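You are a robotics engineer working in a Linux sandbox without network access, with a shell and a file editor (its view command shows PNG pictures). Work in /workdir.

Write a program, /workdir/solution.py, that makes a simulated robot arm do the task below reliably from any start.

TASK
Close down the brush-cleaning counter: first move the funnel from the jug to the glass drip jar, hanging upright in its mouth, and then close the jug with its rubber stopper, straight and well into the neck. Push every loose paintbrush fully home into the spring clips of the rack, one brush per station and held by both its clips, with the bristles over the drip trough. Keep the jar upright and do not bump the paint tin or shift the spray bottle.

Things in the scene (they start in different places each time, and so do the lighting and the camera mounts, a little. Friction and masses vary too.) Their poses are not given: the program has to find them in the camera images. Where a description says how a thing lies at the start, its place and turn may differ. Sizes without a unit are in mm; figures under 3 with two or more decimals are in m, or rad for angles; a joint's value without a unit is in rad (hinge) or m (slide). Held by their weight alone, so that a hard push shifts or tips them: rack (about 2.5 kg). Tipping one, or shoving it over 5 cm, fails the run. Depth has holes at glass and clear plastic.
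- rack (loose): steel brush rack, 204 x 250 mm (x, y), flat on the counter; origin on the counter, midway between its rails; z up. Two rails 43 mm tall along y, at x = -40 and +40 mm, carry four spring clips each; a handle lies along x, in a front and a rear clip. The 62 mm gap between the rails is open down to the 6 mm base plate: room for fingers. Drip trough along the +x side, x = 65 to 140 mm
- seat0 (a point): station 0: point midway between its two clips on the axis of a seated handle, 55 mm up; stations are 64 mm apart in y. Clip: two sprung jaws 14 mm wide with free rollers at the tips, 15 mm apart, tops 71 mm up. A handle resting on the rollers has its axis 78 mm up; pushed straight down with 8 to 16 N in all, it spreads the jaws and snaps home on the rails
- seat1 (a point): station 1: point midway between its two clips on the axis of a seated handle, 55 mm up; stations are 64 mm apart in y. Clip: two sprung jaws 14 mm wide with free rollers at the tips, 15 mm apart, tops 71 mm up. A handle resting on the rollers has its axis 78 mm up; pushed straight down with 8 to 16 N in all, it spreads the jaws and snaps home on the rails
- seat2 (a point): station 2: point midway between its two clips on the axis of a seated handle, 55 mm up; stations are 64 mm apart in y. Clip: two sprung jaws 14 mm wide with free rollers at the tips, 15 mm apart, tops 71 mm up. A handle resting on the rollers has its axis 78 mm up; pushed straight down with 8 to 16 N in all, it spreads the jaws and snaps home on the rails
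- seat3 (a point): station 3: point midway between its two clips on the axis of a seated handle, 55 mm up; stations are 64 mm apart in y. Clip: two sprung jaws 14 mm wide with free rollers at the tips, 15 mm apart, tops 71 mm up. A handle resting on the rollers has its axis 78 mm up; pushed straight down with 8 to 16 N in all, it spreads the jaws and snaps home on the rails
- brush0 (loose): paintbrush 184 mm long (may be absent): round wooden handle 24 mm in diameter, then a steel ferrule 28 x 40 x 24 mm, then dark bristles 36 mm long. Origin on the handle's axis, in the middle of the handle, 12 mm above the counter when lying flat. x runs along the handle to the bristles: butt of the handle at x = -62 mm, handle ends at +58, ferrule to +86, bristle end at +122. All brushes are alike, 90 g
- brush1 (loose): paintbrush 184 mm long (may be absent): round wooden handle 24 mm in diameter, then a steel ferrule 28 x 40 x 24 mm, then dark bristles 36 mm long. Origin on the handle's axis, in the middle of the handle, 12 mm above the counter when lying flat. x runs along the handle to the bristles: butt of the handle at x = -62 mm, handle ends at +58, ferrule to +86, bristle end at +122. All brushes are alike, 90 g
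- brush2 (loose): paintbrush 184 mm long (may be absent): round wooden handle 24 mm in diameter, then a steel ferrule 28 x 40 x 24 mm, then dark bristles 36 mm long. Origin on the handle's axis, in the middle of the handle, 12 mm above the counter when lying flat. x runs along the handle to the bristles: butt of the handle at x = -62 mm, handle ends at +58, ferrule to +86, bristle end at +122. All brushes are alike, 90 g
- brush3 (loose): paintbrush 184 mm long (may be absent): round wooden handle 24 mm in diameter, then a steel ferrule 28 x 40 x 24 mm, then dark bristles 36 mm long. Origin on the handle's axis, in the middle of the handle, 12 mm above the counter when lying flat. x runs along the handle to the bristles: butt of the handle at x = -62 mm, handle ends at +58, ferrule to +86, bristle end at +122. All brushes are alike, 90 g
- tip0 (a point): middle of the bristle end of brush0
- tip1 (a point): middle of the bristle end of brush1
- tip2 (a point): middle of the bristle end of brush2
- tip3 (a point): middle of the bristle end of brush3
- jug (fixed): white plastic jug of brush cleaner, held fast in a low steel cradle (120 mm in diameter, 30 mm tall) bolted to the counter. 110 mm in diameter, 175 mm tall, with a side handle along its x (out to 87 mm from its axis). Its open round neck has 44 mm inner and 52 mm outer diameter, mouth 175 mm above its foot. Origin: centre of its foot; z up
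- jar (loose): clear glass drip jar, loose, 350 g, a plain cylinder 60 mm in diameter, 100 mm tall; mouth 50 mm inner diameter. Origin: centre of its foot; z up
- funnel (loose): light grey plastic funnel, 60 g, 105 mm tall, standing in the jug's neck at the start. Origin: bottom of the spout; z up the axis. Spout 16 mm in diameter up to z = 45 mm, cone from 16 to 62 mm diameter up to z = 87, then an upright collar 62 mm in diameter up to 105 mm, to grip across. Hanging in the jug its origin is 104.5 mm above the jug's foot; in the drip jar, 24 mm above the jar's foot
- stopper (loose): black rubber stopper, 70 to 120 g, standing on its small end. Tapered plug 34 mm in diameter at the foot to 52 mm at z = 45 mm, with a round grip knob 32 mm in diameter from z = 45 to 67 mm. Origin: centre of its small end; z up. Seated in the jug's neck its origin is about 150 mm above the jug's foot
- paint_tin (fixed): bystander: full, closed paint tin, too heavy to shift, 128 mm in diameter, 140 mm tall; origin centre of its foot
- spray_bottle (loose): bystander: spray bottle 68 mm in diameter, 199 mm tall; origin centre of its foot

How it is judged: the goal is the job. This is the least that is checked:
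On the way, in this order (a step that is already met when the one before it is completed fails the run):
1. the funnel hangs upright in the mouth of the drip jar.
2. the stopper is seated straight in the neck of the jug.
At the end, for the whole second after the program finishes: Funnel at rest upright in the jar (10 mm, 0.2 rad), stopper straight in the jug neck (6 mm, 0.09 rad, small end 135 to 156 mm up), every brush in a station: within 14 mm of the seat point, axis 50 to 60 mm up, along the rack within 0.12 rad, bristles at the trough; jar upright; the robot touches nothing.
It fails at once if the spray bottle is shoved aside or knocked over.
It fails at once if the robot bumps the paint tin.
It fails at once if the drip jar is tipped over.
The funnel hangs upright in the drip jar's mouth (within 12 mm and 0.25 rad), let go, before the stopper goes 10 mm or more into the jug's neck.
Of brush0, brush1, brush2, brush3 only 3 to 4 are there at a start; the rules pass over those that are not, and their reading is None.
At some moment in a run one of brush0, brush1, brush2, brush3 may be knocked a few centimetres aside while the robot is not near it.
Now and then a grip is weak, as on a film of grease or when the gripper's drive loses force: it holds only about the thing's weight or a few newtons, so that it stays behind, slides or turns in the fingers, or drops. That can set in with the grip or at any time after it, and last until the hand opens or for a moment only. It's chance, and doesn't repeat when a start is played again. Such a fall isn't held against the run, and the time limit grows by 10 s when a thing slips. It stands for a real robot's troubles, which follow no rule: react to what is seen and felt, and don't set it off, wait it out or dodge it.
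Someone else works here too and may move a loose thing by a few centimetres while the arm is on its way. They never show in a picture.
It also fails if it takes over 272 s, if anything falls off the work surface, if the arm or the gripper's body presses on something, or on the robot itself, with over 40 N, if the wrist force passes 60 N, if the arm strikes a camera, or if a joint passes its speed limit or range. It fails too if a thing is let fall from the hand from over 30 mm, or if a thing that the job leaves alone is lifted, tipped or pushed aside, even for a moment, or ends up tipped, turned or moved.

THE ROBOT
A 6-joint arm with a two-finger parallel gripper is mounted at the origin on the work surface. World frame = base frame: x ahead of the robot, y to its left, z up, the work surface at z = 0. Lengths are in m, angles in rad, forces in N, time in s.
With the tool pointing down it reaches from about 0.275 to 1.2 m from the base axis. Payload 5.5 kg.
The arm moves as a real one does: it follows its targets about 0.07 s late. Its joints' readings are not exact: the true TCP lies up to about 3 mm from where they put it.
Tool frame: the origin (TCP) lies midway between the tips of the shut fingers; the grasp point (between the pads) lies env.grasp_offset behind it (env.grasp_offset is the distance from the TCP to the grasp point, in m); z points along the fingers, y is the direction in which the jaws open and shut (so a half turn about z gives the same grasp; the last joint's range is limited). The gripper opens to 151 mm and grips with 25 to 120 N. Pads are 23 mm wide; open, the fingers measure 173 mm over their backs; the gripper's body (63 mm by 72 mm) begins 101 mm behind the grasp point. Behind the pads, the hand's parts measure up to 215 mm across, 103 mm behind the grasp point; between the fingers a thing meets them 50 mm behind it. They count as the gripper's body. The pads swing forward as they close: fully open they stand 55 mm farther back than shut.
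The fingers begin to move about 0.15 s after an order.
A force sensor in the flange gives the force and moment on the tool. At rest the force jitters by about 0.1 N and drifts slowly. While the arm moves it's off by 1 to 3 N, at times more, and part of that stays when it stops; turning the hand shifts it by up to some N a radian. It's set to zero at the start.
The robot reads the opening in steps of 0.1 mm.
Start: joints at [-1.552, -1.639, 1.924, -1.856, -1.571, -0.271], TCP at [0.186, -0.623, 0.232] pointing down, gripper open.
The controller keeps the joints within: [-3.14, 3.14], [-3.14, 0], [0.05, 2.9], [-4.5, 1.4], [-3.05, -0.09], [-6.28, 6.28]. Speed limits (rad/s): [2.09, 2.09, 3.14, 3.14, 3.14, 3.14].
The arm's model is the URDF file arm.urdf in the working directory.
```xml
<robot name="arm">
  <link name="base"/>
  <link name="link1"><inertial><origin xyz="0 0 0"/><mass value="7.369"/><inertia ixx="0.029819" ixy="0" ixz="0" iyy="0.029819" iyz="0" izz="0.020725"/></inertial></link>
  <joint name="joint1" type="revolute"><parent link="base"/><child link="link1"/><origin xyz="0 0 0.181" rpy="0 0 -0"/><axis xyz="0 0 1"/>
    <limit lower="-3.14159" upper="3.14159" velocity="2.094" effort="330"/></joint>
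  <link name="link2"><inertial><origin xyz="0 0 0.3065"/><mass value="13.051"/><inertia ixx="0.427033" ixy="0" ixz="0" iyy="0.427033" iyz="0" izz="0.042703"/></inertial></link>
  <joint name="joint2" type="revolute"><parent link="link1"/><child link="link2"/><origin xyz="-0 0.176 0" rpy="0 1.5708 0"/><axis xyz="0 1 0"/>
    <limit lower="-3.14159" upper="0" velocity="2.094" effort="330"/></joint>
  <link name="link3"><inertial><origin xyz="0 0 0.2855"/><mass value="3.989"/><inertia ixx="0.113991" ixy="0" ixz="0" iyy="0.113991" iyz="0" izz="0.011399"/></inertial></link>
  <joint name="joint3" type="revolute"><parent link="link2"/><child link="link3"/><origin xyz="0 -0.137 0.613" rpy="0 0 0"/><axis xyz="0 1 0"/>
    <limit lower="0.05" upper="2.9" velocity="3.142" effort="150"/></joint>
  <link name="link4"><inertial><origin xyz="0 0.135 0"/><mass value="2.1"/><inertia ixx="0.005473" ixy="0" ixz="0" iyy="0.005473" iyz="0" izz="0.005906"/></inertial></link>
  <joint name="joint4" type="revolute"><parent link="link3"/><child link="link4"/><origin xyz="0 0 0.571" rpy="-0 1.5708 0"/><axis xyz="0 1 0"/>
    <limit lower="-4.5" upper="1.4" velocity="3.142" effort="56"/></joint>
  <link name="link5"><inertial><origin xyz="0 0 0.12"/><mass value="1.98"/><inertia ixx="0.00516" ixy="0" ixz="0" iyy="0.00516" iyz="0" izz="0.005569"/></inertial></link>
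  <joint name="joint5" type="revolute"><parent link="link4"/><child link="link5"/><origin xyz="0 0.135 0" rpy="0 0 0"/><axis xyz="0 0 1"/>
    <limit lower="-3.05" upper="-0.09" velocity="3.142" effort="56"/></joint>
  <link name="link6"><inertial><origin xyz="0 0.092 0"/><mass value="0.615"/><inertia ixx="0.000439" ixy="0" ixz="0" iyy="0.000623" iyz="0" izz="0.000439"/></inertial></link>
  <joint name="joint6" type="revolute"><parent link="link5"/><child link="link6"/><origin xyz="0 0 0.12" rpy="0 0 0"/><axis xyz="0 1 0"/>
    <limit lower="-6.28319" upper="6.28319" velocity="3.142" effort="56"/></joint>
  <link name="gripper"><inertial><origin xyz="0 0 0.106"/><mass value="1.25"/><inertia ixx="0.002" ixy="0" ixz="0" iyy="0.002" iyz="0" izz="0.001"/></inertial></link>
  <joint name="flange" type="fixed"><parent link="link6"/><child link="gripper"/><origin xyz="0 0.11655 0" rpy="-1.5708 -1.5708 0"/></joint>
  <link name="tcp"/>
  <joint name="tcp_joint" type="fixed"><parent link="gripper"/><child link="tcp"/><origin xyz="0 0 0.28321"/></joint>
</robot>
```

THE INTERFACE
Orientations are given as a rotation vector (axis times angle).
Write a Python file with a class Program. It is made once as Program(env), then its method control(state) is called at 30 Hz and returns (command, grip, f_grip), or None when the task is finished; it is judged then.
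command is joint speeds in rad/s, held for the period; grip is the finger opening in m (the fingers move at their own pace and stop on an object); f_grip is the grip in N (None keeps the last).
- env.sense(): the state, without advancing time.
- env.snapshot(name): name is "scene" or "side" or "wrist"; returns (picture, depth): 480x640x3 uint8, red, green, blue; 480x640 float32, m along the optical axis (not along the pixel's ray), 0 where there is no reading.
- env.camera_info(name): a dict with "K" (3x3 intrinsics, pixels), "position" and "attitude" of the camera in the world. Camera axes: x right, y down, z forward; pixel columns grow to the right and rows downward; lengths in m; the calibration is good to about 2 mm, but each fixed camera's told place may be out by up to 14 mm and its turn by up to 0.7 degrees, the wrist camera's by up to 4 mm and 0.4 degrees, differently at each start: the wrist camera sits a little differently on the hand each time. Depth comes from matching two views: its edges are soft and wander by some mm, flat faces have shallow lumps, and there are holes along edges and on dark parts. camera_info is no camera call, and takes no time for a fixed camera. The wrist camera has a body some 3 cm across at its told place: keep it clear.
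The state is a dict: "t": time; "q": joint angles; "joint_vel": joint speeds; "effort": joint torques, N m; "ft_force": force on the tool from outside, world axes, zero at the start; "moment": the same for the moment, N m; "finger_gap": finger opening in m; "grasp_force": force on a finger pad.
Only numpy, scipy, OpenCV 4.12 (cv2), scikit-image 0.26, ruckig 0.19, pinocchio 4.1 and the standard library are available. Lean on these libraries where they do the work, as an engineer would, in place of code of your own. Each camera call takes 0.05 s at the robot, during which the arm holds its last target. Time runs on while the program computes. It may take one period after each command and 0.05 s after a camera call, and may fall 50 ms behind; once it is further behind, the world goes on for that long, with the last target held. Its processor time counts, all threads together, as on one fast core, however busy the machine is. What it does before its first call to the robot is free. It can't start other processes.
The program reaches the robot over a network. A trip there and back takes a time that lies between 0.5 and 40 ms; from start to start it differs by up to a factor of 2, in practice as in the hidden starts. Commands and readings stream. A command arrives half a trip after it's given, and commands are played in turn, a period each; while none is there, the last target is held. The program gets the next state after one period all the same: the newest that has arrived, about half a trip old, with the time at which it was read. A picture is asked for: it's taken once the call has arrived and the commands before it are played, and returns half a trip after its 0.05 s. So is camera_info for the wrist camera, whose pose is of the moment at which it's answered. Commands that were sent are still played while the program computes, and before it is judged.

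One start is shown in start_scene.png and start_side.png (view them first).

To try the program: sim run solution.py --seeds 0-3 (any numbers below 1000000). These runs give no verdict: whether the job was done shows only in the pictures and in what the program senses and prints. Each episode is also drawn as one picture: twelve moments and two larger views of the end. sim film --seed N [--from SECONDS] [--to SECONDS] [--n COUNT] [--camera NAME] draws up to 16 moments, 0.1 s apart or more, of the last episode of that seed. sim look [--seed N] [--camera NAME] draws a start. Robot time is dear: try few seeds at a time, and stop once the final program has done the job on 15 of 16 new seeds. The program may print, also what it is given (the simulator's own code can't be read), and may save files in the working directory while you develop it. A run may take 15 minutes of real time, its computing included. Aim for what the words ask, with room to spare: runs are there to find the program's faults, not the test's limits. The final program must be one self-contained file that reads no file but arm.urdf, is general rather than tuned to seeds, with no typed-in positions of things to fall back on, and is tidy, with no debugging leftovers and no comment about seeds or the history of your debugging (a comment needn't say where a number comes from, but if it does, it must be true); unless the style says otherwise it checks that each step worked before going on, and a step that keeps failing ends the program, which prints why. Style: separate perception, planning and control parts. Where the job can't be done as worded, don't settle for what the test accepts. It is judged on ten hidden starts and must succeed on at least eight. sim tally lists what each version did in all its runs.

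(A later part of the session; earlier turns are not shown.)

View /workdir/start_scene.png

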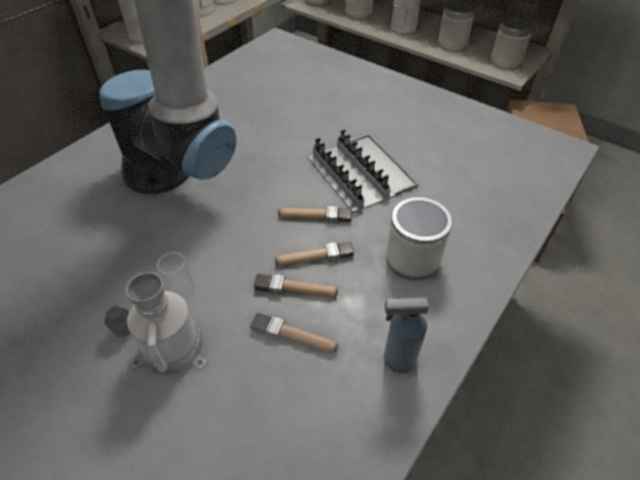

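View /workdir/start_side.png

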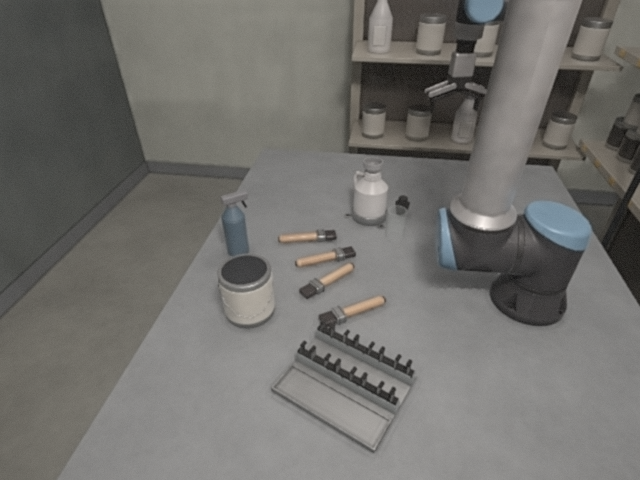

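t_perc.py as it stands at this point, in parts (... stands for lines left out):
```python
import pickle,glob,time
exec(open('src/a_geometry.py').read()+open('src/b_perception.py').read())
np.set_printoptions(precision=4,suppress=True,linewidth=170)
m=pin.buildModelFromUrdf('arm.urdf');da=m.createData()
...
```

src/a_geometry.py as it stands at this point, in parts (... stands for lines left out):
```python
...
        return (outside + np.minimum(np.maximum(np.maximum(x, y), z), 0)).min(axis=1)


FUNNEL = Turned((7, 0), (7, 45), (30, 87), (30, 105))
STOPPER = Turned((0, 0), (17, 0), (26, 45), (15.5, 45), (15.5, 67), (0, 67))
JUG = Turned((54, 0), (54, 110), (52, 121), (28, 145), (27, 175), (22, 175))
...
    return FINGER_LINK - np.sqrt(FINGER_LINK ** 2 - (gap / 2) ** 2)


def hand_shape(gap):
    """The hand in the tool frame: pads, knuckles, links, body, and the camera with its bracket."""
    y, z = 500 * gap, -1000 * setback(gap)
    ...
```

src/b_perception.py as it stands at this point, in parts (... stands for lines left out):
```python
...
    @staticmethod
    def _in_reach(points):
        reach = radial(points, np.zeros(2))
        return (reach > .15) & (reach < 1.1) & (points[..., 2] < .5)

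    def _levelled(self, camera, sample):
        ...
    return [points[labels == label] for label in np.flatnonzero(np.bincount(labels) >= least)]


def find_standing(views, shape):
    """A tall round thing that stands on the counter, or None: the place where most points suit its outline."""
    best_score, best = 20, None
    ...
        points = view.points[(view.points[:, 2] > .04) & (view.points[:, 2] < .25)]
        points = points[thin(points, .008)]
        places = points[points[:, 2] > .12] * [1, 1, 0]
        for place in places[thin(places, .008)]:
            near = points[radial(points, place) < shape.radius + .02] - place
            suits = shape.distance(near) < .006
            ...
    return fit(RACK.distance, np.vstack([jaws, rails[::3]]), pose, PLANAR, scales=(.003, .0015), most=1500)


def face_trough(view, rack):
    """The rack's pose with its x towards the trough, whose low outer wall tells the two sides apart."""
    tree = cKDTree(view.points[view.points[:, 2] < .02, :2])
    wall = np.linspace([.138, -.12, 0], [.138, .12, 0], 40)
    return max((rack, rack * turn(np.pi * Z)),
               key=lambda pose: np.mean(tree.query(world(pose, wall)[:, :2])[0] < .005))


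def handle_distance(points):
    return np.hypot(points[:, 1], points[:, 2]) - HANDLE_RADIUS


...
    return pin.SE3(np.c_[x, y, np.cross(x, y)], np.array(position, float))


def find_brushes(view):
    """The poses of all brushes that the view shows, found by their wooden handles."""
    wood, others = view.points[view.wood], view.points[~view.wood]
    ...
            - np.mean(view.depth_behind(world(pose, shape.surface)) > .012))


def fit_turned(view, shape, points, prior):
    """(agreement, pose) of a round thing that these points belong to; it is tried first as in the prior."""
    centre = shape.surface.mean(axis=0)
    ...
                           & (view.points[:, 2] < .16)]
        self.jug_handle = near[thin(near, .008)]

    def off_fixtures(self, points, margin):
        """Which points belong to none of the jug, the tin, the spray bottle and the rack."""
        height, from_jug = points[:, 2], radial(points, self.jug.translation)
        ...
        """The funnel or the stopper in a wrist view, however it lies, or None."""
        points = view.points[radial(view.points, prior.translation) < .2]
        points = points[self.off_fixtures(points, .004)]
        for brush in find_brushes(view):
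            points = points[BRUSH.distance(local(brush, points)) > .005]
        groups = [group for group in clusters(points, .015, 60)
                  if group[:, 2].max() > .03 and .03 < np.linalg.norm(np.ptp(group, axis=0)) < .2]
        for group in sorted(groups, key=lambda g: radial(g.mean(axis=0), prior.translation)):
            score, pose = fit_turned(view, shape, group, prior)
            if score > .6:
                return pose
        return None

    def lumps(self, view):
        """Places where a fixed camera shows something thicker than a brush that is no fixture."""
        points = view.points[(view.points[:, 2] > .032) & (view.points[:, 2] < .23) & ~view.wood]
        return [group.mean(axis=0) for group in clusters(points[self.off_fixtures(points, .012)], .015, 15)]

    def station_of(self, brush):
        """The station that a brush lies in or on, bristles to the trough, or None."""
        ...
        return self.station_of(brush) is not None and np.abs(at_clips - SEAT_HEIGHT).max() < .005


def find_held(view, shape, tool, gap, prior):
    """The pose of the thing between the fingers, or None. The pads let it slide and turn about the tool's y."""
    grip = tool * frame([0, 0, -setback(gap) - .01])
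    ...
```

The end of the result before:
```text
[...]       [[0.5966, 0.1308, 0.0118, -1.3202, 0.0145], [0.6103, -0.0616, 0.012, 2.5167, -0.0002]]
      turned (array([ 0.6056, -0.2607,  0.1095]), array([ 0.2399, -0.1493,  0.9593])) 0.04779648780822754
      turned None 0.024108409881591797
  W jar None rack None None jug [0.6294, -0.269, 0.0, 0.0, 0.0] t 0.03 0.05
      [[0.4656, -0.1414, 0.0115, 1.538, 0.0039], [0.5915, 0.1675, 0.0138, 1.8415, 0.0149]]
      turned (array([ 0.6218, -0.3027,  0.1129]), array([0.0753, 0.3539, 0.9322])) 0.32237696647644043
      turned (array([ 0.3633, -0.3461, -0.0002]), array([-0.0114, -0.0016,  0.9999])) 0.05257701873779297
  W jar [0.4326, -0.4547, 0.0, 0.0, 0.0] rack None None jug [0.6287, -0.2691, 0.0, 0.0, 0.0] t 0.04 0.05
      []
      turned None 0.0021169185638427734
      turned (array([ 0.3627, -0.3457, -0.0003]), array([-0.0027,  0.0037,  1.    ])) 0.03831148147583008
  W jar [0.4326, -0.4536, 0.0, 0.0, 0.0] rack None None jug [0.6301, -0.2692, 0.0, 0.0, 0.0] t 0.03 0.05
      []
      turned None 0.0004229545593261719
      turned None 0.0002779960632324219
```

```bash
cd /workdir; python - <<'E'
import re
p='src/a_geometry.py';s=open(p).read()
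s=s.replace("FUNNEL = Turned((7, 0), (7, 45), (30, 87), (30, 105))","FUNNEL = Turned((6.2, 0), (6.2, 45), (29.2, 87), (29.7, 105))  # its inside, which is what shows from above")
s=s.replace('''def hand_shape(gap):''','''@dataclass(frozen=True)
class Thing:
    """Something to be moved: its shape, how hard it is gripped, and its axis and that axis's slope when lying."""
    name: str
    shape: object
    grip_force: float
    axis: tuple
    lying_slope: float


A_FUNNEL = Thing("funnel", FUNNEL, 45, (0, 0, 1), .26)
A_STOPPER = Thing("stopper", STOPPER, 80, (0, 0, 1), .20)
A_BRUSH = Thing("brush", BRUSH, 100, (1, 0, 0), 0)


@dataclass(frozen=True)
class Held:
    """A thing in the fingers, with its pose in the tool frame."""
    thing: Thing
    pose: pin.SE3


def hand_shape(gap):''')
open(p,'w').write(s)
p='src/b_perception.py';s=open(p).read()
s=s.replace("return (reach > .15) & (reach < 1.1) & (points[..., 2] < .5)","return (reach > .15) & (reach < 1.1) & (points[..., 0] > -.2) & (points[..., 2] < .5)")
a=s.index('def face_trough');b=s.index('def handle_distance')
s=s[:a]+'''def face_trough(view, rack):
    """The rack's pose with its x towards the trough, whose low outer wall tells the sides apart, or None."""
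    tree = cKDTree(view.points[view.points[:, 2] < .02, :2])
    wall = np.linspace([.138, -.12, 0], [.138, .12, 0], 40)
    sides = rack, rack * turn(np.pi * Z)
    shown = [np.mean(tree.query(world(side, wall)[:, :2])[0] < .005) for side in sides]
    return sides[np.argmax(shown)] if max(shown) > .6 and np.ptp(shown) > .2 else None


'''+s[b:]
s=s.replace('''        return [group.mean(axis=0) for group in clusters(points[self.off_fixtures(points, .012)], .015, 15)]
''','''        groups = clusters(points[self.off_fixtures(points, .012)], .015, 15)
        return [group.mean(axis=0) for group in sorted(groups, key=len, reverse=True)]
''')
a=s.index('def find_held')
s=s[:a].rstrip()+'''

    def find_held(self, view, held, tool, gap):
        """The thing as it now sits in the fingers, or None. The pads let it slide and turn about the tool's y."""
        grip = tool * frame([0, 0, -setback(gap) - .01])
        if held.thing is A_BRUSH:
            for brush in find_brushes(view):
                if BRUSH.distance(local(brush, grip.translation[None]))[0] < .03:
                    inside = tool.actInv(brush)
                    x = unit(length_of(inside) * [1, 0, 1])
                    y = Y * np.sign(held.pose.rotation[1, 1])
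                    return Held(A_BRUSH, pin.SE3(np.c_[x, y, np.cross(x, y)], inside.translation * [1, 0, 1]))
            return None
        shape, prior = held.thing.shape, tool * held.pose
        points = view.points[np.linalg.norm(view.points - grip.translation, axis=1) < shape.height + .01]
        groups = [group for group in clusters(points[self.off_fixtures(points, .004)], .012, 30)
                  if np.linalg.norm(group - grip.translation, axis=1).min() < .04]
        if not groups:
            return None
        points = np.vstack(groups)
        slid = fit(shape.distance, points, prior, SHIFT)
        turned = fit(shape.distance, points, slid, SHIFT + [4], grip)
        pose = slid if angle(axis_of(slid), axis_of(turned)) < .05 else turned
        score = agreement(view, shape, pose, points)
        if score < .6:
            score, pose = fit_turned(view, shape, points, prior)
        return Held(held.thing, tool.actInv(pose)) if score > .5 else None


def free_places(views):
    """Places with a stretch of bare counter all round them."""
    tree = cKDTree(np.vstack([view.points[view.points[:, 2] > .016, :2] for view in views]))
    disc = np.array([(x, y, 0) for x, y in product(np.arange(-.16, .161, .02), repeat=2) if np.hypot(x, y) < .16])
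    places = []
    for reach, bearing in product(np.arange(.42, .8, .06), np.arange(-1.5, 1.51, .1)):
        place = reach * np.array([np.cos(bearing), np.sin(bearing), 0])
        bare = np.any([np.abs(view.depth_behind(place + disc)) < .015 for view in views], axis=0)
        if bare.mean() > .96 and len(tree.query_ball_point(place[:2], .16)) < 10:
            places.append(place)
    return places


class Cameras:
    """Takes views, and keeps the corrections to what is told of the cameras' mounts."""

    FIXED = ("scene", "side")

    def __init__(self, env, arm):
        self.env, self.arm = env, arm
        self.info = {name: env.camera_info(name) for name in self.FIXED + ("wrist",)}
        self.mount = {name: pin.SE3(pin.exp3(np.array(info["attitude"])), np.array(info["position"]))
                      for name, info in self.info.items()}
        self.mount["wrist"] = arm.pose(env.sense()["q"]).actInv(self.mount["wrist"])

    def take(self, name):
        picture, depth = self.env.snapshot(name)
        state = self.env.sense()
        tool, hand = self.arm.pose(state["q"]), hand_shape(state["finger_gap"])
        centres, radii = self.arm.spheres(state["q"])
        margin = .004 if name == "wrist" else .03

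        def on_robot(points):
            on_arm = (np.linalg.norm(points[:, None] - centres, axis=2) < radii + .03).any(axis=1)
            return on_arm | (hand.distance(local(tool, points)) < margin)

        camera = tool * self.mount[name] if name == "wrist" else self.mount[name]
        return View(picture, depth, np.array(self.info[name]["K"]), camera, on_robot)

    def fixed(self):
        return [self.take(name) for name in self.FIXED]

    def calibrate(self, tools, sightings, fixed_sightings):
        """Correct the mounts from sightings of one fixed thing, and return its true place.

        The wrist camera saw it from two tool poses half a turn apart, so its sideways error cancels.
        """
        spread = (tools[0].rotation - tools[1].rotation)[:2, :2]
        error = np.r_[np.linalg.solve(spread, (sightings[1].translation - sightings[0].translation)[:2]), 0]
        if np.linalg.norm(error) > .01:
            raise Failed("the two wrist views of the jug do not agree")
        self.mount["wrist"] = shifted(self.mount["wrist"], error)
        place = shifted(sightings[0], tools[0].rotation @ error * [1, 1, 0])
        for name, sighting in zip(self.FIXED, fixed_sightings):
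            if sighting is not None:
                self.mount[name] = shifted(self.mount[name], place.translation - sighting.translation)
        return place


'''
open(p,'w').write(s)
E
cat > src/c_planning.py <<'E'
# ======================================================================================================
# Planning
# ======================================================================================================

class Arm:
    """The arm's kinematics."""

    WRIST_SPHERES = 5

    def __init__(self):
        self.model = pin.buildModelFromUrdf("arm.urdf")
        self.data, self.tcp = self.model.createData(), self.model.getFrameId("tcp")

    def pose(self, q):
        pin.framesForwardKinematics(self.model, self.data, np.asarray(q))
        return self.data.oMf[self.tcp].copy()

    def follow(self, goal, q):
        """Joint angles for a tool pose, by Newton steps from q, or None."""
        for _ in range(40):
            pose = self.pose(q)
            error = np.r_[goal.translation - pose.translation, pin.log3(goal.rotation @ pose.rotation.T)]
            if np.abs(error).max() < 1e-6:
                inside = (q > self.model.lowerPositionLimit + .05) & (q < self.model.upperPositionLimit - .05)
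                return q if inside.all() else None
            jacobian = pin.computeFrameJacobian(self.model, self.data, q, self.tcp, pin.LOCAL_WORLD_ALIGNED)
            step = np.linalg.solve(jacobian.T @ jacobian + 1e-6 * np.eye(6), jacobian.T @ error)
            q = q + step * min(1, .4 / np.abs(step).max())
        return None

    def solve(self, goal, q):
        """Joint angles for any tool pose: elbow up, and the last joint as near to q's as its range allows."""
        x, y, _ = goal.translation - .4 * axis_of(goal)
        seed = np.array([np.arctan2(y, x) - .35, -1.5, 1.8, -np.pi / 2 - .3, -np.pi / 2, 0])
        seed[5] = pin.log3(self.pose(seed).rotation.T @ goal.rotation)[2]
        solution = self.follow(goal, seed)
        if solution is not None:
            turns = solution[5] + 2 * np.pi * np.arange(-1, 2)
            solution[5] = min(turns[np.abs(turns) < 5.5], key=lambda last: abs(last - q[5]))
        return solution

    def spheres(self, q):
        """Centres and radii of spheres that cover the arm; the last WRIST_SPHERES cover the wrist."""
        tool = self.pose(q)
        shoulder, upper, fore, *wrist = (joint.translation.copy() for joint in list(self.data.oMi)[1:])
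        upper_end = self.data.oMi[2].act(.613 * Z)
        centres = np.vstack([np.linspace([0, 0, .05], shoulder, 3), np.linspace(shoulder, upper, 4)[1:],
                             np.linspace(upper, upper_end, 11)[1:], np.linspace(fore, wrist[0], 12),
                             (wrist[0] + wrist[1]) / 2, wrist[1], (wrist[1] + wrist[2]) / 2, wrist[2],
                             tool.act(-.32 * Z)])
        return centres, np.repeat([.10, .11, .075, .06, .06], [3, 3, 10, 12, self.WRIST_SPHERES])


@dataclass
class Option:
    """A tool pose that would do, at a cost; for a grasp, with the opening and the width of what is gripped."""
    cost: float
    tool: pin.SE3
    opening: float
    width: float


def lowest(pose, shape):
    return world(pose, shape.surface)[:, 2].min()


def tilt_of(tool):
    return angle(axis_of(tool), -Z)


def gripping(point, approach, across, reach, width):
    """The tool pose whose finger tips, shut to `width`, stand `reach` beyond the point."""
    return pin.SE3(np.c_[np.cross(across, approach), across, approach], point + (reach + setback(width)) * approach)


MOST_TILT = .95


def brush_grasps(brush):
    """Across the handle: near its middle, or failing that farther out, to move the brush into the open."""
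    on_counter = brush.translation[2] < .017 and abs(brush.rotation[2, 0]) < .08
    if on_counter:
        brush = frame([*brush.translation[:2], HANDLE_RADIUS], heading(brush))
    places = (.008, 0), (-.006, .3), (.025, 2), (-.025, 2), (.04, 2.2), (-.045, 2.5)
    for (x, cost), side, pitch, spare in product(places, (1, -1), (0, -.25, .25, -.6, .6), (.024, .012)):
        across = side * brush.rotation[:, 1]
        approach = -pin.exp3(pitch * across) @ axis_of(brush)
        tool = gripping(brush.act(x * X), approach, across, .008 if on_counter else .012, .024)
        yield Option(cost + 8 * pitch ** 2 + 30 * (.024 - spare), tool, .024 + spare, .024)


def turned_grasps(thing, pose, tool):
    """Across the collar or the knob, the hand leaning from the axis; by the small end if it is upside down."""
    axis = axis_of(pose)
    below, reach, width, end, end_width = ((.082, .014, .062, .025, .016) if thing is A_FUNNEL
                                           else (.048, .009, .032, .012, .040))
    if abs(axis[2]) > np.cos(.1):
        pose = frame_along(pose.act(below * Z) - below * np.sign(axis[2]) * Z, np.sign(axis[2]) * Z)
        axis, level = axis_of(pose), unit(tool.rotation[:, 1] * [1, 1, 0])
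    else:
        level = unit(np.cross(Z, axis))
    for spin, lean in product(np.radians(np.arange(0, 360, 15)), np.radians([0, 15, 28, 38, 48, 75, 135])):
        across = pin.exp3(spin * axis) @ level
        if abs(across[2]) > .17:
            continue
        for sign in (1, -1) if lean else (1,):
            approach = -pin.exp3(sign * lean * across) @ axis
            if lean > np.pi / 2:
                height, depth, gap = end, .007, end_width
            else:
                height = min(below + reach * np.cos(lean) + PAD_HALF_WIDTH * np.sin(lean), thing.shape.height - .004)
                depth, gap = reach, width
            grasp = gripping(pose.act(height * Z), approach, across, depth, gap)
            yield Option(2 * lean ** 2 + 2 * tilt_of(grasp) ** 2 + 5 * abs(across[2]), grasp, gap + .026, gap)


class Planner:
    """Chooses tool poses and routes that keep clear of the things on the counter, the cameras and the arm."""

    TIN_ZONE = Turned((70, 30), (70, 148), (0, 148))
    SPRAY_ZONE = Turned((42, 30), (42, 130), (58, 165), (58, 207), (0, 207))
    JUG_TOP_ZONE = Turned((33, 180), (33, 218), (0, 218))
    JAR_TOP_ZONE = Turned((34, 100), (34, 130), (0, 130))
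    OVER_LOW_THINGS = .095

    def __init__(self, arm, counter, cameras):
        self.arm, self.counter = arm, counter
        self.cameras = np.array([cameras.mount[name].translation for name in cameras.FIXED])

    def obstacles(self, working_at=None):
        """Points on the tall things. What sits in a mouth is left out if the work is there."""
        counter = self.counter
        things = [(counter.tin, self.TIN_ZONE), (counter.spray, self.SPRAY_ZONE), (counter.jug, JUG), (counter.jar, JAR)]
        things += [(pose, zone) for pose, zone in ((counter.jug, self.JUG_TOP_ZONE), (counter.jar, self.JAR_TOP_ZONE))
                   if working_at is None or radial(working_at, pose.translation) > .05]
        return np.vstack([counter.jug_handle] + [world(pose, shape.surface) for pose, shape in things])

    def clearance(self, q, solids, obstacles):
        """The least distance of the solids (in the tool frame) and the wrist from everything else."""
        tool = self.arm.pose(q)
        centres, radii = self.arm.spheres(q)
        wrist = -self.arm.WRIST_SPHERES
        near = local(tool, obstacles)
        near = near[np.linalg.norm(near + .1 * Z, axis=1) < .27]
        gaps = [(np.linalg.norm(self.cameras[:, None] - centres, axis=2) - radii).min() - .08,
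                (solids[0].distance(local(tool, centres[:wrist])) - radii[:wrist]).min(),
                (centres[wrist:, 2] - radii[wrist:]).min()]
        if gaps[-1] < .25:
            gaps.append((np.linalg.norm(obstacles[:, None] - centres[wrist:], axis=2) - radii[wrist:]).min())
        return min(gaps + [solid.distance(near).min() for solid in solids if len(near)])

    def choose(self, q, options, obstacles, least=.003):
        """The best of the options that can be reached straight from above, or None."""
        now = self.arm.pose(q).rotation
        ranked = sorted(((option.cost + .15 * np.linalg.norm(pin.log3(now.T @ option.tool.rotation)), option)
                         for option in options if tilt_of(option.tool) < MOST_TILT), key=lambda pair: pair[0])
        best_cost, best = np.inf, None
        for cost, option in ranked:
            if cost >= best_cost:
                break
            too_low = .0035 - lowest(option.tool, hand_shape(option.width))
            if too_low > .004:
                continue
            option.tool = shifted(option.tool, max(too_low, 0) * Z)
            joints, room, hand = self.arm.solve(option.tool, q), .02, hand_shape(option.opening)
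            for lift in 0, .03, .07, .12:
                if joints is not None and room > least:
                    joints = self.arm.follow(shifted(option.tool, lift * Z), joints)
                if joints is not None and room > least:
                    room = min(room, self.clearance(joints, [hand], obstacles))
            cost += 70 * (.02 - room)
            if joints is not None and room > least and cost < best_cost:
                best_cost, best = cost, option
        return best

    def grasp(self, q, thing, pose, clutter):
        options = brush_grasps(pose) if thing is A_BRUSH else turned_grasps(thing, pose, self.arm.pose(q))
        middle = world(pose, thing.shape.surface).mean(axis=0)
        return self.choose(q, options, np.vstack([self.obstacles(middle), clutter]))

    def viewpoint(self, q, place, height, camera, gap):
        """A tool pose, pointing down, from which the wrist camera has the place in full view, or None."""
        options = []
        for yaw, extra in product(heading(self.arm.pose(q)) + np.radians(np.arange(0, 360, 30)), (0, .05, .1)):
            tool = frame([*place[:2], height + extra], yaw) * turn(np.pi * X)
            distance = height + extra - camera[2] - place[2]
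            tool = tool * frame([.14 * distance - camera[0], -camera[1], 0])
            options.append(Option(5 * extra, tool, gap, gap))
        best = self.choose(q, options, self.obstacles(), least=.015)
        return best and best.tool

    def upright_over(self, q, held, gap, position):
        """The tool pose that holds a round thing upright with its origin at the position, or None."""
        tool = self.arm.pose(q)
        righted = frame_along(np.zeros(3), axis_of(tool * held.pose)).rotation.T @ tool.rotation
        rotations = (pin.exp3(yaw * Z) @ righted for yaw in np.radians(np.arange(0, 360, 20)))
        options = [Option(0, pin.SE3(rotation, position - rotation @ held.pose.translation), gap + .02, gap)
                   for rotation in rotations]
        best = self.choose(q, options, self.obstacles(position))
        return best and best.tool

    def in_station(self, held, station):
        """The tool pose that holds a brush in a station, fingers between the rails, or None if it is held badly."""
        fingers = held.pose.actInv(-.01 * Z)
        slide = np.clip(fingers[0], -.012, .012) - fingers[0]
        tool = self.counter.rack * frame([slide, STATIONS[station], SEAT_HEIGHT]) * held.pose.inverse()
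        return tool if abs(slide) < .006 and tilt_of(tool) < .35 and -.03 < fingers[2] < .008 else None

    def laid_down(self, q, held, gap, places):
        """The tool pose that lays the thing on its side on the nearest free place, as flat as the hand can lean."""
        here = self.arm.pose(q).translation
        axis = held.pose.rotation @ held.thing.axis
        leans = [turn(np.pi * X) * turn(lean * Y) for lean in np.radians(np.arange(-48, 49, 3))]
        lean = min(leans, key=lambda pose: abs(np.arcsin((pose.rotation @ axis)[2]) - held.thing.lying_slope))
        height = max(-lowest(lean * held.pose, held.thing.shape), .004 - lowest(lean, hand_shape(gap)))
        options = [Option(3 * radial(place, here), frame(place + height * Z, yaw) * lean, gap + .02, gap)
                   for place, yaw in product(places, np.radians(np.arange(0, 360, 45)))]
        best = self.choose(q, options, self.obstacles(), least=.015)
        return best and best.tool

    def route(self, q, goal, gaps, held):
        """Joint angles straight above the start and the goal, at the lowest height with a clear way between."""
        ends = [(self.arm.pose(q), q), (goal, self.arm.solve(goal, q))]
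        if ends[1][1] is None:
            raise Failed(f"the arm cannot reach {np.round(goal.translation, 3)}")
        solids = [hand_shape(gap) for gap in gaps] + ([self._envelope(held)] if held else [])
        obstacles = self.obstacles()
        if radial(ends[0][0].translation, goal.translation) < .05 and held is not None:
            obstacles = self.obstacles(goal.act(held.pose.translation))
        floor = max(tool.translation[2] + max(0, self.OVER_LOW_THINGS - lowest(tool, solid))
                    for tool, _ in ends for solid in solids)
        for height in np.arange(floor, .5, .025):
            up, over = (self.arm.follow(shifted(tool, (height - tool.translation[2]) * Z), joints)
                        for tool, joints in ends)
            if up is None or over is None:
                break
            steps = 2 + int(np.abs(over - up) @ [25, 25, 25, 12, 12, 5])
            if all(self.clearance(joints, solids, obstacles) > .02 for joints in np.linspace(up, over, steps)):
                return up, over
        raise Failed(f"there is no clear way to {np.round(goal.translation, 3)}")

    @staticmethod
    def _envelope(held):
        """A box round a held thing, with room for it to slide down or, if it is a brush, to swing down."""
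        points = world(held.pose, held.thing.shape.surface)
        low, high = points.min(axis=0), points.max(axis=0)
        high[2] = max(high[2] + .01, .105 if held.thing is A_BRUSH else 0)
        return Boxes(1000 * np.c_[low, high].ravel())


E
cat > src/d_control.py <<'E'
# ======================================================================================================
# Control
# ======================================================================================================

def progress(speed, acceleration):
    """A jerk-limited run from 0 to 1, one value per period."""
    request, run = InputParameter(1), Trajectory(1)
    request.current_position, request.target_position = [0], [1]
    request.max_velocity, request.max_acceleration, request.max_jerk = [speed], [acceleration], [6 * acceleration]
    Ruckig(1).calculate(request, run)
    return [run.at_time(min(t, run.duration))[0][0] for t in np.arange(PERIOD, run.duration + PERIOD, PERIOD)]


class Robot:
    """Turns motions into joint speeds, and watches the wrist force and the fingers."""

    JOINT_SPEED = np.array([1.0, 1.0, 1.2, 1.5, 1.5, 2.0])
    JOINT_ACCELERATION = np.array([2.0, 2.0, 2.5, 3.0, 3.0, 4.0])
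    PUSH_GAIN, GIVE_GAIN = 3e-4, 1.5e-4  # m/s per N, stable against the arm's stiffness of about 28 N/mm
    EMPTY_GAP = .006

    def __init__(self, arm, state):
        self.arm, self.state = arm, state
        self.q = np.array(state["q"])
        self.opening, self.grip_force = FULLY_OPEN, 40
        self.lost_at = None

    @property
    def tool(self):
        return self.arm.pose(self.q)

    @property
    def gap(self):
        return self.state["finger_gap"]

    def step(self, q):
        """One period towards the joint angles q."""
        if q is None:
            raise Failed("a move leaves the arm's reach")
        speed = (q - self.q) / PERIOD
        speed /= max(1, np.abs(speed / (.8 * self.arm.model.velocityLimit)).max())
        self.q = self.q + speed * PERIOD
        yield speed, self.opening, self.grip_force
        if self.lost_at is None and self.opening == 0 and self.gap < self.EMPTY_GAP:
            self.lost_at = self.arm.pose(self.state["q"]).translation

    def wait(self, seconds):
        for _ in range(round(seconds / PERIOD)):
            yield from self.step(self.q)

    def settle(self):
        for _ in range(30):
            yield from self.step(self.q)
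            if np.abs(self.state["q"] - self.q).max() < 3e-4 and np.abs(self.state["joint_vel"]).max() < .008:
                return

    def resting_force(self):
        yield from self.settle()
        readings = []
        for _ in range(4):
            yield from self.step(self.q)
            readings.append(self.state["ft_force"])
        return np.mean(readings, axis=0)

    def move_joints(self, goal):
        start, span = self.q, np.abs(goal - self.q) + 1e-9
        if span.max() > 1e-4:
            for share in progress((self.JOINT_SPEED / span).min(), (self.JOINT_ACCELERATION / span).min()):
                yield from self.step(start + share * (goal - start))

    def move_line(self, goal, speed=.25, force_limit=None):
        """Move the tool straight. With a force limit it recoils from a contact; returns whether it arrived."""
        start = self.tool
        shift, spin = goal.translation - start.translation, pin.log3(goal.rotation @ start.rotation.T)
        length = max(np.linalg.norm(shift), .25 * np.linalg.norm(spin))
        if length < 1e-4:
            return True
        rest = (yield from self.resting_force()) if force_limit else None
        for share in progress(speed / length, min(.8, 8 * speed) / length):
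            pose = pin.SE3(pin.exp3(share * spin) @ start.rotation, start.translation + share * shift)
            yield from self.step(self.arm.follow(pose, self.q))
            if force_limit and np.linalg.norm(self.state["ft_force"] - rest) > force_limit:
                yield from self.step(np.array(self.state["q"]))
                return False
        return True

    def press(self, depth, force):
        """Push down until the force is met or the depth is used up, giving way sideways.

        Returns whether the force was met.
        """
        rest = yield from self.resting_force()
        start, offset, met = self.tool, np.zeros(3), 0
        for _ in range(round(15 / PERIOD)):
            felt = self.state["ft_force"] - rest
            met = met + 1 if felt[2] > .85 * force else 0
            if met > 6 or offset[2] < -depth:
                break
            sideways = felt[:2] - np.clip(felt[:2], -1, 1)
            offset[:2] = np.clip(offset[:2] + self.GIVE_GAIN * sideways * PERIOD, -.006, .006)
            offset[2] -= self.PUSH_GAIN * min(force - felt[2], force) * PERIOD
            yield from self.step(self.arm.follow(shifted(start, offset), self.q))
        return met > 6

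    def open_to(self, gap):
        self.opening = gap
        for _ in range(60):
            if abs(self.gap - gap) < .001:
                return
            yield from self.step(self.q)

    def grip(self, force):
        """Shut the fingers and wait until they stand still."""
        self.opening, self.grip_force, self.lost_at = 0, force, None
        yield from self.wait(.3)
        for _ in range(20):
            before = self.gap
            yield from self.wait(.15)
            if abs(self.gap - before) < .0003:
                return


E
cat > src/e_job.py <<'E'
# ======================================================================================================
# The job
# ======================================================================================================

class Job:
    """The steps of the job. Each looks first, acts if need be, and looks again to see that it worked."""

    TRIES = 6
    FEELING_SPEED = .02

    def __init__(self, env, state):
        self.arm = Arm()
        self.robot = Robot(self.arm, state)
        self.cameras = Cameras(env, self.arm)
        self.counter = self.planner = None
        self.held = None

    def report(self, text):
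        print(f"{self.robot.state['t']:6.1f} s  {text}")

    def run(self):
        try:
            stopper, brush_count = yield from self.survey()
            funnel = yield from self.hang_funnel(shifted(self.counter.jug, .1045 * Z))
            stopper = yield from self.close_jug(stopper)
            yield from self.rack_brushes(brush_count)
            yield from self.hang_funnel(funnel)
            yield from self.close_jug(stopper)
            self.report("the counter is closed down")
        except Failed as reason:
            self.report(f"giving up: {reason}")
        yield from self.robot.wait(.3)

    # ---- moving and looking ----

    def travel(self, goal, opening=None):
        """Up, across and down to a tool pose; the fingers take the new opening on the way."""
        robot = self.robot
        gaps = [robot.gap] if opening is None else [robot.gap, opening]
        up, over = self.planner.route(robot.q, goal, gaps, self.held)
        yield from robot.move_line(self.arm.pose(up))
        if opening is not None:
            robot.opening = opening
        yield from robot.move_joints(over)
        if opening is not None:
            yield from robot.open_to(opening)
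        yield from robot.move_line(goal)

    def look(self):
        yield from self.robot.settle()
        return self.cameras.take("wrist")

    def look_at(self, place, height=.2):
        """A wrist view of a place from above, or None if the arm cannot get there."""
        opening = None if self.held else FULLY_OPEN
        goal = self.planner.viewpoint(self.robot.q, place, max(height, place[2] + .09),
                                      self.cameras.mount["wrist"].translation, opening or self.robot.gap)
        if goal is None:
            return None
        yield from self.travel(goal, opening)
        return (yield from self.look())

    def overview(self):
        """Fresh views from the fixed cameras; the spray bottle is loose, so its place is kept up to date."""
        views = self.cameras.fixed()
        self.counter.follow_spray(views)
        return views

    def sweep(self):
        """Places from which the wrist camera covers the stretch of counter that the things stand on."""
        counter = self.counter
        known = np.array([pose.translation for pose in (counter.jug, counter.jar, counter.tin, counter.spray, counter.rack)])
        low, high = known.min(axis=0), known.max(axis=0)
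        return [np.array([x, y, 0]) for way, x in zip((1, -1), (low[0], high[0] - .08))
                for y in np.linspace(low[1] - .08, high[1], 4)[::way]]

    def survey(self):
        """Find everything roughly, then calibrate the cameras on the jug. Returns (stopper, number of brushes)."""
        views = self.cameras.fixed()
        counter = self.counter = Counter(views)
        self.planner = Planner(self.arm, counter, self.cameras)
        fixed_sightings = [refit_standing(view, JUG, counter.jug) for view in views]
        brush_count = max(len(find_brushes(view)) for view in views)

        above = frame(counter.jug.translation + .27 * Z, heading(self.robot.tool)) * turn(np.pi * X)
        yield from self.travel(above)
        tools, sightings = [], []
        for last_joint in 0, np.pi if self.robot.q[5] < 0 else -np.pi:
            yield from self.robot.move_joints(self.robot.q + [0, 0, 0, 0, 0, last_joint])
            view = yield from self.look()
            tools.append(self.robot.tool)
            sightings.append(refit_standing(view, JUG, counter.jug))
            if sightings[-1] is None:
                raise Failed("the wrist camera does not show the jug")
        jug = self.cameras.calibrate(tools, sightings, fixed_sightings)
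        counter.correct_jug(jug, self.cameras.take("wrist"))
        low_lumps = [lump for view in views for lump in counter.lumps(view) if lump[2] < .08]
        return frame(low_lumps[0] * [1, 1, 0]) if low_lumps else counter.jug, brush_count

    def seek(self, thing, guess):
        """(pose, view) of the funnel or the stopper: where it should be, or else wherever it has got to."""
        def places():
            yield world(guess, thing.shape.surface).mean(axis=0)
            lumps = np.array([lump for view in self.overview() for lump in self.counter.lumps(view)]).reshape(-1, 3)
            yield from sorted(lumps[thin(lumps, .06)], key=lambda lump: radial(lump, guess.translation))[:5]
            yield from self.sweep()

        for number, place in enumerate(places()):
            view = yield from self.look_at(place)
            pose = view and self.counter.find_turned(view, thing.shape, frame(place) if number else guess)
            if pose is not None:
                return pose, view
        raise Failed(f"the {thing.name} is nowhere to be seen")

    # ---- picking up and letting go ----

    def pick(self, thing, pose, view):
        """Grip a thing and lift it a little, after a last look from close above. Returns whether it is held."""
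        robot, clutter = self.robot, np.empty((0, 3))
        for _ in range(self.TRIES):
            others = view.points[radial(view.points, pose.translation) < .25]
            others = others[thing.shape.distance(local(pose, others)) > .009]
            clutter = np.vstack([clutter, *clusters(others, .008, 12)])
            clutter = clutter[thin(clutter, .006)]
            grasp = self.planner.grasp(robot.q, thing, pose, clutter)
            if grasp is None:
                self.report(f"there is no room to grip the {thing.name}")
                return False
            top = world(pose, thing.shape.surface)[:, 2].max()
            hover = shifted(grasp.tool, (top + .02 - lowest(grasp.tool, hand_shape(grasp.opening))) * Z)
            if self.is_near(hover) and robot.gap < FULLY_OPEN - .01:
                break
            yield from self.travel(hover, grasp.opening)
            view = yield from self.look()
            pose = self.counter.find_again(view, thing, pose)
            if pose is None:
                self.report(f"the {thing.name} is not under the hand")
                return False
        else:
            return False

        yield from robot.open_to(grasp.opening)
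        yield from robot.move_line(hover)
        if (yield from robot.move_line(grasp.tool, self.FEELING_SPEED, force_limit=7)):
            yield from robot.grip(thing.grip_force)
            if abs(robot.gap - grasp.width) < .006:
                self.held = Held(thing, grasp.tool.actInv(pose))
                came_free = yield from robot.move_line(shifted(grasp.tool, .02 * Z), .03, force_limit=35)
                if came_free and robot.gap > robot.EMPTY_GAP:
                    return True
        self.report(f"the grip on the {thing.name} did not take")
        yield from self.let_go(grasp.opening)
        return False

    def is_near(self, goal):
        tool = self.robot.tool
        return separation(tool, goal) < .008 and np.linalg.norm(pin.log3(tool.rotation.T @ goal.rotation)) < .1

    def let_go(self, opening=None):
        """Open the fingers and rise clear."""
        yield from self.robot.open_to(opening or self.robot.gap + .018)
        yield from self.robot.wait(.2)
        self.held = None
        yield from self.robot.move_line(shifted(self.robot.tool, .04 * Z), .12)

    def check_hand(self):
        """Look at what is held. Returns the view, or None if the thing has been lost."""
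        view = yield from self.look()
        if self.robot.gap < self.robot.EMPTY_GAP:
            self.report(f"the {self.held.thing.name} has slipped out of the fingers")
            self.held = None
            return None
        self.held = self.counter.find_held(view, self.held, self.robot.tool, self.robot.gap) or self.held
        return view

    def line_up(self, goal, track):
        """Bring the held thing over its place, correcting until a look finds nothing more to correct.

        goal() gives the tool pose, or None if the grip does not suit, in which case the thing is laid down;
        track(view) updates the place. Returns whether the thing is still held and lined up.
        """
        for _ in range(self.TRIES):
            hover = goal()
            if hover is None:
                break
            yield from self.travel(hover)
            view = yield from self.check_hand()
            if view is None:
                return False
            if (yield from track(view)):
                hover = goal()
                if hover is not None and self.is_near(hover):
                    yield from self.robot.move_line(hover)
                    return True
        yield from self.lay_down()
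        return False

    def lay_down(self):
        """Lay the held thing on its side on a free stretch of counter, to be gripped afresh."""
        robot, thing = self.robot, self.held.thing
        self.report(f"laying the {thing.name} down to grip it afresh")
        places = free_places(self.overview())
        for height in .1, .015:
            goal = self.planner.laid_down(robot.q, self.held, robot.gap, places)
            if goal is None:
                raise Failed(f"there is no free place to lay the {thing.name} down")
            if height < .1 and radial(goal.translation, robot.tool.translation) < .01:
                yield from robot.move_line(shifted(goal, height * Z), .1)
                break
            yield from self.travel(shifted(goal, height * Z))
            if (yield from self.check_hand()) is None:
                return
        # With the lightest grip, a thing that meets the counter aslant swivels flat between the pads.
        robot.grip_force = 25
        spare = lowest(goal, hand_shape(robot.gap)) - .005
        sink = max(0, spare if thing is A_BRUSH else min(spare, .002))
        yield from robot.move_line(shifted(goal, -sink * Z), self.FEELING_SPEED, force_limit=12)
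        robot.lost_at = robot.tool.translation
        yield from self.let_go()

    def push_with_tips(self, point, yaw, depth, force):
        """Push down on a point with the tips of the shut fingers."""
        robot = self.robot
        goal = frame(point + .005 * Z, yaw) * turn(np.pi * X)
        goal = max((goal, goal * turn(np.pi * Z)), key=lambda pose: length_of(pose) @ length_of(robot.tool))
        yield from self.travel(shifted(goal, .015 * Z), .001)
        yield from robot.move_line(goal, self.FEELING_SPEED, force_limit=7)
        yield from robot.press(depth + .005, force)
        yield from robot.move_line(shifted(goal, .03 * Z), .12)

    def last_seen(self, pose):
        """Where to look for a thing that was picked up at this pose and has left the hand early."""
        lost_at = self.robot.lost_at
        return pose if lost_at is None or radial(lost_at, pose.translation) < .03 else frame(lost_at * [1, 1, 0])

    # ---- the funnel ----

    def hang_funnel(self, guess):
        robot, counter = self.robot, self.counter

        def over_jar():
            return self.planner.upright_over(robot.q, self.held, robot.gap, counter.jar.translation + .13 * Z)

        for _ in range(self.TRIES):
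            funnel, view = yield from self.seek(A_FUNNEL, guess)
            if abs(funnel.translation[2] - FUNNEL_IN_JAR) < .006 and angle(axis_of(funnel), Z) < .12:
                counter.jar = frame(funnel.act(.076 * Z) * [1, 1, 0])
                self.report("the funnel hangs in the jar")
                return funnel
            if (yield from self.pick(A_FUNNEL, funnel, view)) and (yield from self.line_up(over_jar, self.track_jar)):
                guess = shifted(counter.jar, FUNNEL_IN_JAR * Z)
                seated = shifted(robot.tool, guess.translation - robot.tool.act(self.held.pose.translation))
                if (yield from robot.move_line(shifted(seated, .025 * Z), .08, force_limit=6)):
                    yield from robot.move_line(shifted(seated, .002 * Z), .015, force_limit=2.5)
                yield from self.let_go()
            else:
                guess = self.last_seen(funnel)
        raise Failed("the funnel would not hang upright in the jar")

    def track_jar(self, view):
        """Update the jar's place. Returns whether this view showed it."""
        jar = find_jar(view)
        shown = jar is not None
        if not shown:
            view = yield from self.look_at(self.counter.jar.translation, .3)
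            jar = next((jar for jar in map(find_jar, filter(None, [view, *self.overview()])) if jar is not None), None)
        if jar is not None:
            self.counter.jar = jar
        return shown

    # ---- the stopper ----

    def close_jug(self, guess):
        robot, jug = self.robot, self.counter.jug.translation

        def over_neck():
            return self.planner.upright_over(robot.q, self.held, robot.gap, jug + (JUG.height + .035) * Z)

        def jug_is_fixed(_):
            yield from ()
            return True

        for _ in range(self.TRIES):
            stopper, view = yield from self.seek(A_STOPPER, guess)
            guess, tilt = stopper, angle(axis_of(stopper), Z)
            in_neck = radial(stopper.translation, jug) < .005 and .13 < stopper.translation[2] < .165
            if in_neck and stopper.translation[2] < STOPPER_IN_JUG + .004 and tilt < .06:
                self.report("the stopper is seated in the jug")
                return stopper
            if (yield from self.pick(A_STOPPER, stopper, view)) and (yield from self.line_up(over_neck, jug_is_fixed)):
                guess = frame(jug + STOPPER_IN_JUG * Z)
                seated = shifted(robot.tool, guess.translation - robot.tool.act(self.held.pose.translation))
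                if (yield from robot.move_line(shifted(seated, .012 * Z), self.FEELING_SPEED, force_limit=5)):
                    yield from robot.press(.025, 25)
                else:
                    yield from robot.press(.05, 15)
                yield from self.let_go()
            else:
                guess = self.last_seen(stopper)
        raise Failed("the stopper would not seat straight in the jug")

    # ---- the brushes ----

    def rack_brushes(self, count):
        counter, awkward = self.counter, []
        yield from self.orient_rack()
        for _ in range(4 + 2 * self.TRIES):
            view = yield from self.view_rack()
            brushes = find_brushes(view)
            seated = {counter.station_of(brush): brush for brush in brushes if counter.is_seated(brush)}
            perched = [brush for brush in brushes if counter.station_of(brush) not in (None, *seated)]
            self.report(f"brushes seated in stations {sorted(seated)}")
            if perched:
                self.report("pushing home a brush that lies on its clips")
                yield from self.push_with_tips(perched[0].act(HANDLE_RADIUS * Z), heading(counter.rack), .03, 26)
                continue
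            if len(seated) == len(STATIONS):
                return
            found = yield from self.seek_brush(brushes, list(seated.values()), awkward, len(seated) < max(count, 3))
            if found is None:
                if len(seated) < max(count, 3):
                    raise Failed("a brush is missing and is nowhere to be seen")
                return
            if (yield from self.pick(A_BRUSH, *found)):
                yield from self.seat_brush(min(set(range(len(STATIONS))) - set(seated)))
            else:
                awkward.append(found[0])
        raise Failed("not all brushes would go into the rack")

    def orient_rack(self):
        for height in .26, .32, .38:
            view = yield from self.view_rack(height)
            rack = face_trough(view, self.counter.rack)
            if rack is not None:
                self.counter.rack = rack
                return
        raise Failed("the rack's trough cannot be made out")

    def view_rack(self, height=.2):
        for _ in range(3):
            view = yield from self.look_at(self.counter.rack.translation, height)
            if view and (yield from self.track_rack(view)):
                return view
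        raise Failed("the wrist camera does not show the rack")

    def track_rack(self, view):
        """Update the rack's pose. Returns whether this view showed it."""
        rack = find_rack([view], self.counter.rack)
        shown = rack is not None
        if not shown:
            yield from self.robot.wait(PERIOD)
            rack = find_rack(self.overview(), self.counter.rack)
        if rack is not None:
            self.counter.rack = rack
        return shown

    def seek_brush(self, glimpsed, seated, awkward, some_left):
        """(pose, view) of a loose brush, or None. Those by the rack come first, those that gave trouble last."""
        def is_loose(brush):
            return all(separation(brush, other) > .03 for other in seated) and not self.counter.is_seated(brush)

        def rank(brush):
            return separation(brush, self.counter.rack) + sum(separation(brush, other) < .03 for other in awkward)

        leads = [brush for view in self.overview() for brush in find_brushes(view)] + glimpsed
        places = [brush.translation for brush in sorted(filter(is_loose, leads), key=rank)]
        for place in places + (self.sweep() if some_left else []):
            view = yield from self.look_at(place)
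            loose = list(filter(is_loose, find_brushes(view))) if view else []
            if loose:
                return min(loose, key=lambda brush: radial(brush.translation, place)), view
        return None

    def seat_brush(self, station):
        robot = self.robot

        def over_station(height):
            tool = self.planner.in_station(self.held, station)
            return tool and shifted(tool, (height - SEAT_HEIGHT) * Z)

        if not (yield from self.line_up(lambda: over_station(.21), self.track_rack)):
            return
        for _ in range(self.TRIES):
            yield from robot.move_line(over_station(.105), .15)
            view = yield from self.check_hand()
            if view is None:
                return
            shown = yield from self.track_rack(view)
            if over_station(.105) is None:
                break
            if shown and self.is_near(over_station(.105)):
                yield from robot.move_line(over_station(.105))
                yield from robot.move_line(over_station(ROLLER_HEIGHT + .004), self.FEELING_SPEED, force_limit=6)
                height = robot.tool.act(self.held.pose.translation)[2]
                yield from robot.press(height - SEAT_HEIGHT + .006, 26)
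                yield from self.let_go()
                return
        yield from self.lay_down()


class Program:
    def __init__(self, env):
        self.env, self.job, self.commands = env, None, None

    def control(self, state):
        if self.job is None:
            self.job = Job(self.env, state)
            self.commands = self.job.run()
        self.job.robot.state = state
        return next(self.commands, None)
E
python - <<'E'
p='src/b_perception.py';s=open(p).read()
s=s.replace('''    def lumps(self, view):''','''    def find_again(self, view, thing, prior):
        """A thing that was seen at the prior pose a moment ago, or None."""
        if thing is not A_BRUSH:
            return self.find_turned(view, thing.shape, prior)
        near = [brush for brush in find_brushes(view) if separation(brush, prior) < .08 and not self.is_seated(brush)]
        return min(near, key=lambda brush: separation(brush, prior), default=None)

    def lumps(self, view):''')
s=s.replace('''    def off_fixtures(''','''    def follow_spray(self, views):
        spray = find_standing(views, SPRAY, around=self.spray)
        if spray is not None:
            self.spray = spray

    def off_fixtures(''')
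s=s.replace("def find_standing(views, shape):","def find_standing(views, shape, around=None):")
s=s.replace('''        for place in places[thin''','''        if around is not None:
            places = places[radial(places, around.translation) < .07]
        for place in places[thin''')
open(p,'w').write(s)
E
cat > src/dev.py <<'E'

# ---------------- development harness ----------------
import pickle, time, os, traceback
np.set_printoptions(precision=4,suppress=True,linewidth=170)
LOG={'pics':[],'trace':[],'ev':[]}
def S(p): return None if p is None else np.r_[p.translation,heading(p),p.rotation[2,0],angle(axis_of(p),Z)].round(4).tolist()
class Env:
    def __init__(s,e): s.e=e; s.sense=e.sense; s.camera_info=e.camera_info
    def snapshot(s,n):
        r=s.e.snapshot(n); LOG['pics'].append((n,r,dict(PROG.job.cameras.mount),PROG.job.cameras.info[n]['K'],s.e.sense())); return r
def ev(*a): LOG['ev'].append('%6.1f #%d '%(PROG.job.robot.state['t'],len(LOG['pics'])-1)+' '.join(str(x) for x in a))
def wrap(o,n,f):
    g=getattr(o,n) if not isinstance(o,dict) else o[n]
    def h(*a,**k):
        r=g(*a,**k); ev(n,f(r,*a)); return r
    if isinstance(o,dict): o[n]=h
    else: setattr(o,n,h)
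G=globals()
wrap(G,'find_jar',lambda r,*a:S(r)); wrap(G,'find_rack',lambda r,*a:S(r)); wrap(G,'fit_turned',lambda r,*a:(round(r[0],2),S(r[1])))
wrap(G,'find_brushes',lambda r,*a:[S(b) for b in r])
wrap(Counter,'find_held',lambda r,*a:(r and S(r.pose),'prior',S(a[2].pose)))
wrap(Planner,'grasp',lambda r,*a:r and (round(r.cost,2),S(r.tool),r.opening))
wrap(Cameras,'calibrate',lambda r,*a:(S(r),a[0].mount['wrist'].translation))
_rep=Job.report
def rep(s,t): _rep(s,t); ev('**',t)
Job.report=rep
_press=Robot.press
def press(s,d,f):
    a=s.tool.translation.copy(); t=s.state['t']; r=yield from _press(s,d,f); ev('press',r,(s.tool.translation-a)*1e3,'z',s.tool.translation[2],'dt %.1f'%(s.state['t']-t)); return r
Robot.press=press
_ml=Robot.move_line
def ml(s,*a,**k):
    r=yield from _ml(s,*a,**k)
    if not r: ev('CONTACT',S(s.tool),'goal',S(a[0]),k)
    return r
Robot.move_line=ml
_gr=Robot.grip
def gr(s,f):
    yield from _gr(s,f); ev('grip',s.gap,s.state['grasp_force'])
Robot.grip=gr
_P=Program
class Program(_P):
    def __init__(s,env):
        global PROG; PROG=s; super().__init__(Env(env))
    def control(s,st):
        try: r=super().control(st)
        except Exception: traceback.print_exc(); print(traceback.format_exc()); r=None
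        LOG['trace'].append((st,s.job.robot.q,s.job.robot.opening))
        if r is None:
            n='%d'%(time.time()*1000%1e8); print('log',n)
            LOG['pics']=[(a,(b[0],(b[1]*1e4).astype('u2')),{k:v.homogeneous for k,v in c.items()},d,e) for a,b,c,d,e in LOG['pics']]
            pickle.dump(LOG,open('data/r_%s.pkl'%n,'wb')); open('data/r_%s.txt'%n,'w').write('\n'.join(LOG['ev'])+'\n')
        return r
E
cat > build.sh <<'E'
cd /workdir; cat src/a_*.py src/b_*.py src/c_*.py src/d_*.py src/e_*.py > solution.py; cat solution.py src/dev.py > dev.py
E
sh build.sh; df -h . | tail -1; time sim run dev.py --seeds 1; cat $(ls -t data/r_*.txt | head -1)
```

```text
/dev/vda        252G  1.9G   80G   3% /
seed 1: stopped at 225.08 s: the program stopped with an error, or used up its computing time (225.08 s, 18.82 s of it while the program computed)
  peaks (forces smoothed over 0.04 s; joint_speed as a share of its limit): {'wrist_N': 28.5, 'joint_speed': 0.63}; upsets: ['brush2 knocked at 40.0 s']
  printed:
    Traceback (most recent call last):
      File "/workdir/dev.py", line 1470, in control
        pickle.dump(LOG,open('data/r_%s.pkl'%n,'wb')); open('data/r_%s.txt'%n,'w').write('\n'.join(LOG['ev'])+'\n')
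        ~~~~~~~~~~~^^^^^^^^^^^^^^^^^^^^^^^^^^^^^^^^^^
    OSError: [Errno 27] File too large
      24.1 s  the funnel hangs in the jar
      46.0 s  the stopper is seated in the jug
      49.7 s  brushes seated in stations []
      57.2 s  the grip on the brush did not take
      60.5 s  brushes seated in stations []
      68.6 s  the grip on the brush did not take
      72.2 s  brushes seated in stations []
      74.0 s  there is no room to grip the brush
      76.0 s  brushes seated in stations []
      84.0 s  the grip on the brush did not take
      87.8 s  brushes seated in stations []
      96.8 s  the grip on the brush did not take
     100.8 s  brushes seated in stations []
     109.0 s  the grip on the brush did not take
     112.6 s  brushes seated in stations []
     120.6 s  the grip on the brush did not take
     124.6 s  brushes seated in stations []
     126.3 s  there is no room to grip the brush
     128.3 s  brushes seated in stations []
     138.9 s  the grip on the brush did not take
     143.1 s  brushes seated in stations []
     151.1 s  the grip on the brush did not take
     155.1 s  brushes seated in stations []
     163.3 s  the grip on the brush did not take
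     166.9 s  brushes seated in stations []
     176.4 s  the grip on the brush did not take
     180.1 s  brushes seated in stations []
     188.5 s  the grip on the brush did not take
     192.5 s  brushes seated in stations []
     200.1 s  the grip on the brush did not take
     203.4 s  brushes seated in stations []
     211.7 s  the grip on the brush did not take
     215.2 s  brushes seated in stations []
     223.5 s  the grip on the brush did not take
     224.8 s  giving up: not all brushes would go into the rack
    log 23405274
seed 1 drawn, picture: /workdir/pics/film_7_1.png
1 run

real	10m58.308s
user	0m0.016s
sys	0m0.025s
ls: cannot access 'data/r_*.txt': No such file or directory
```

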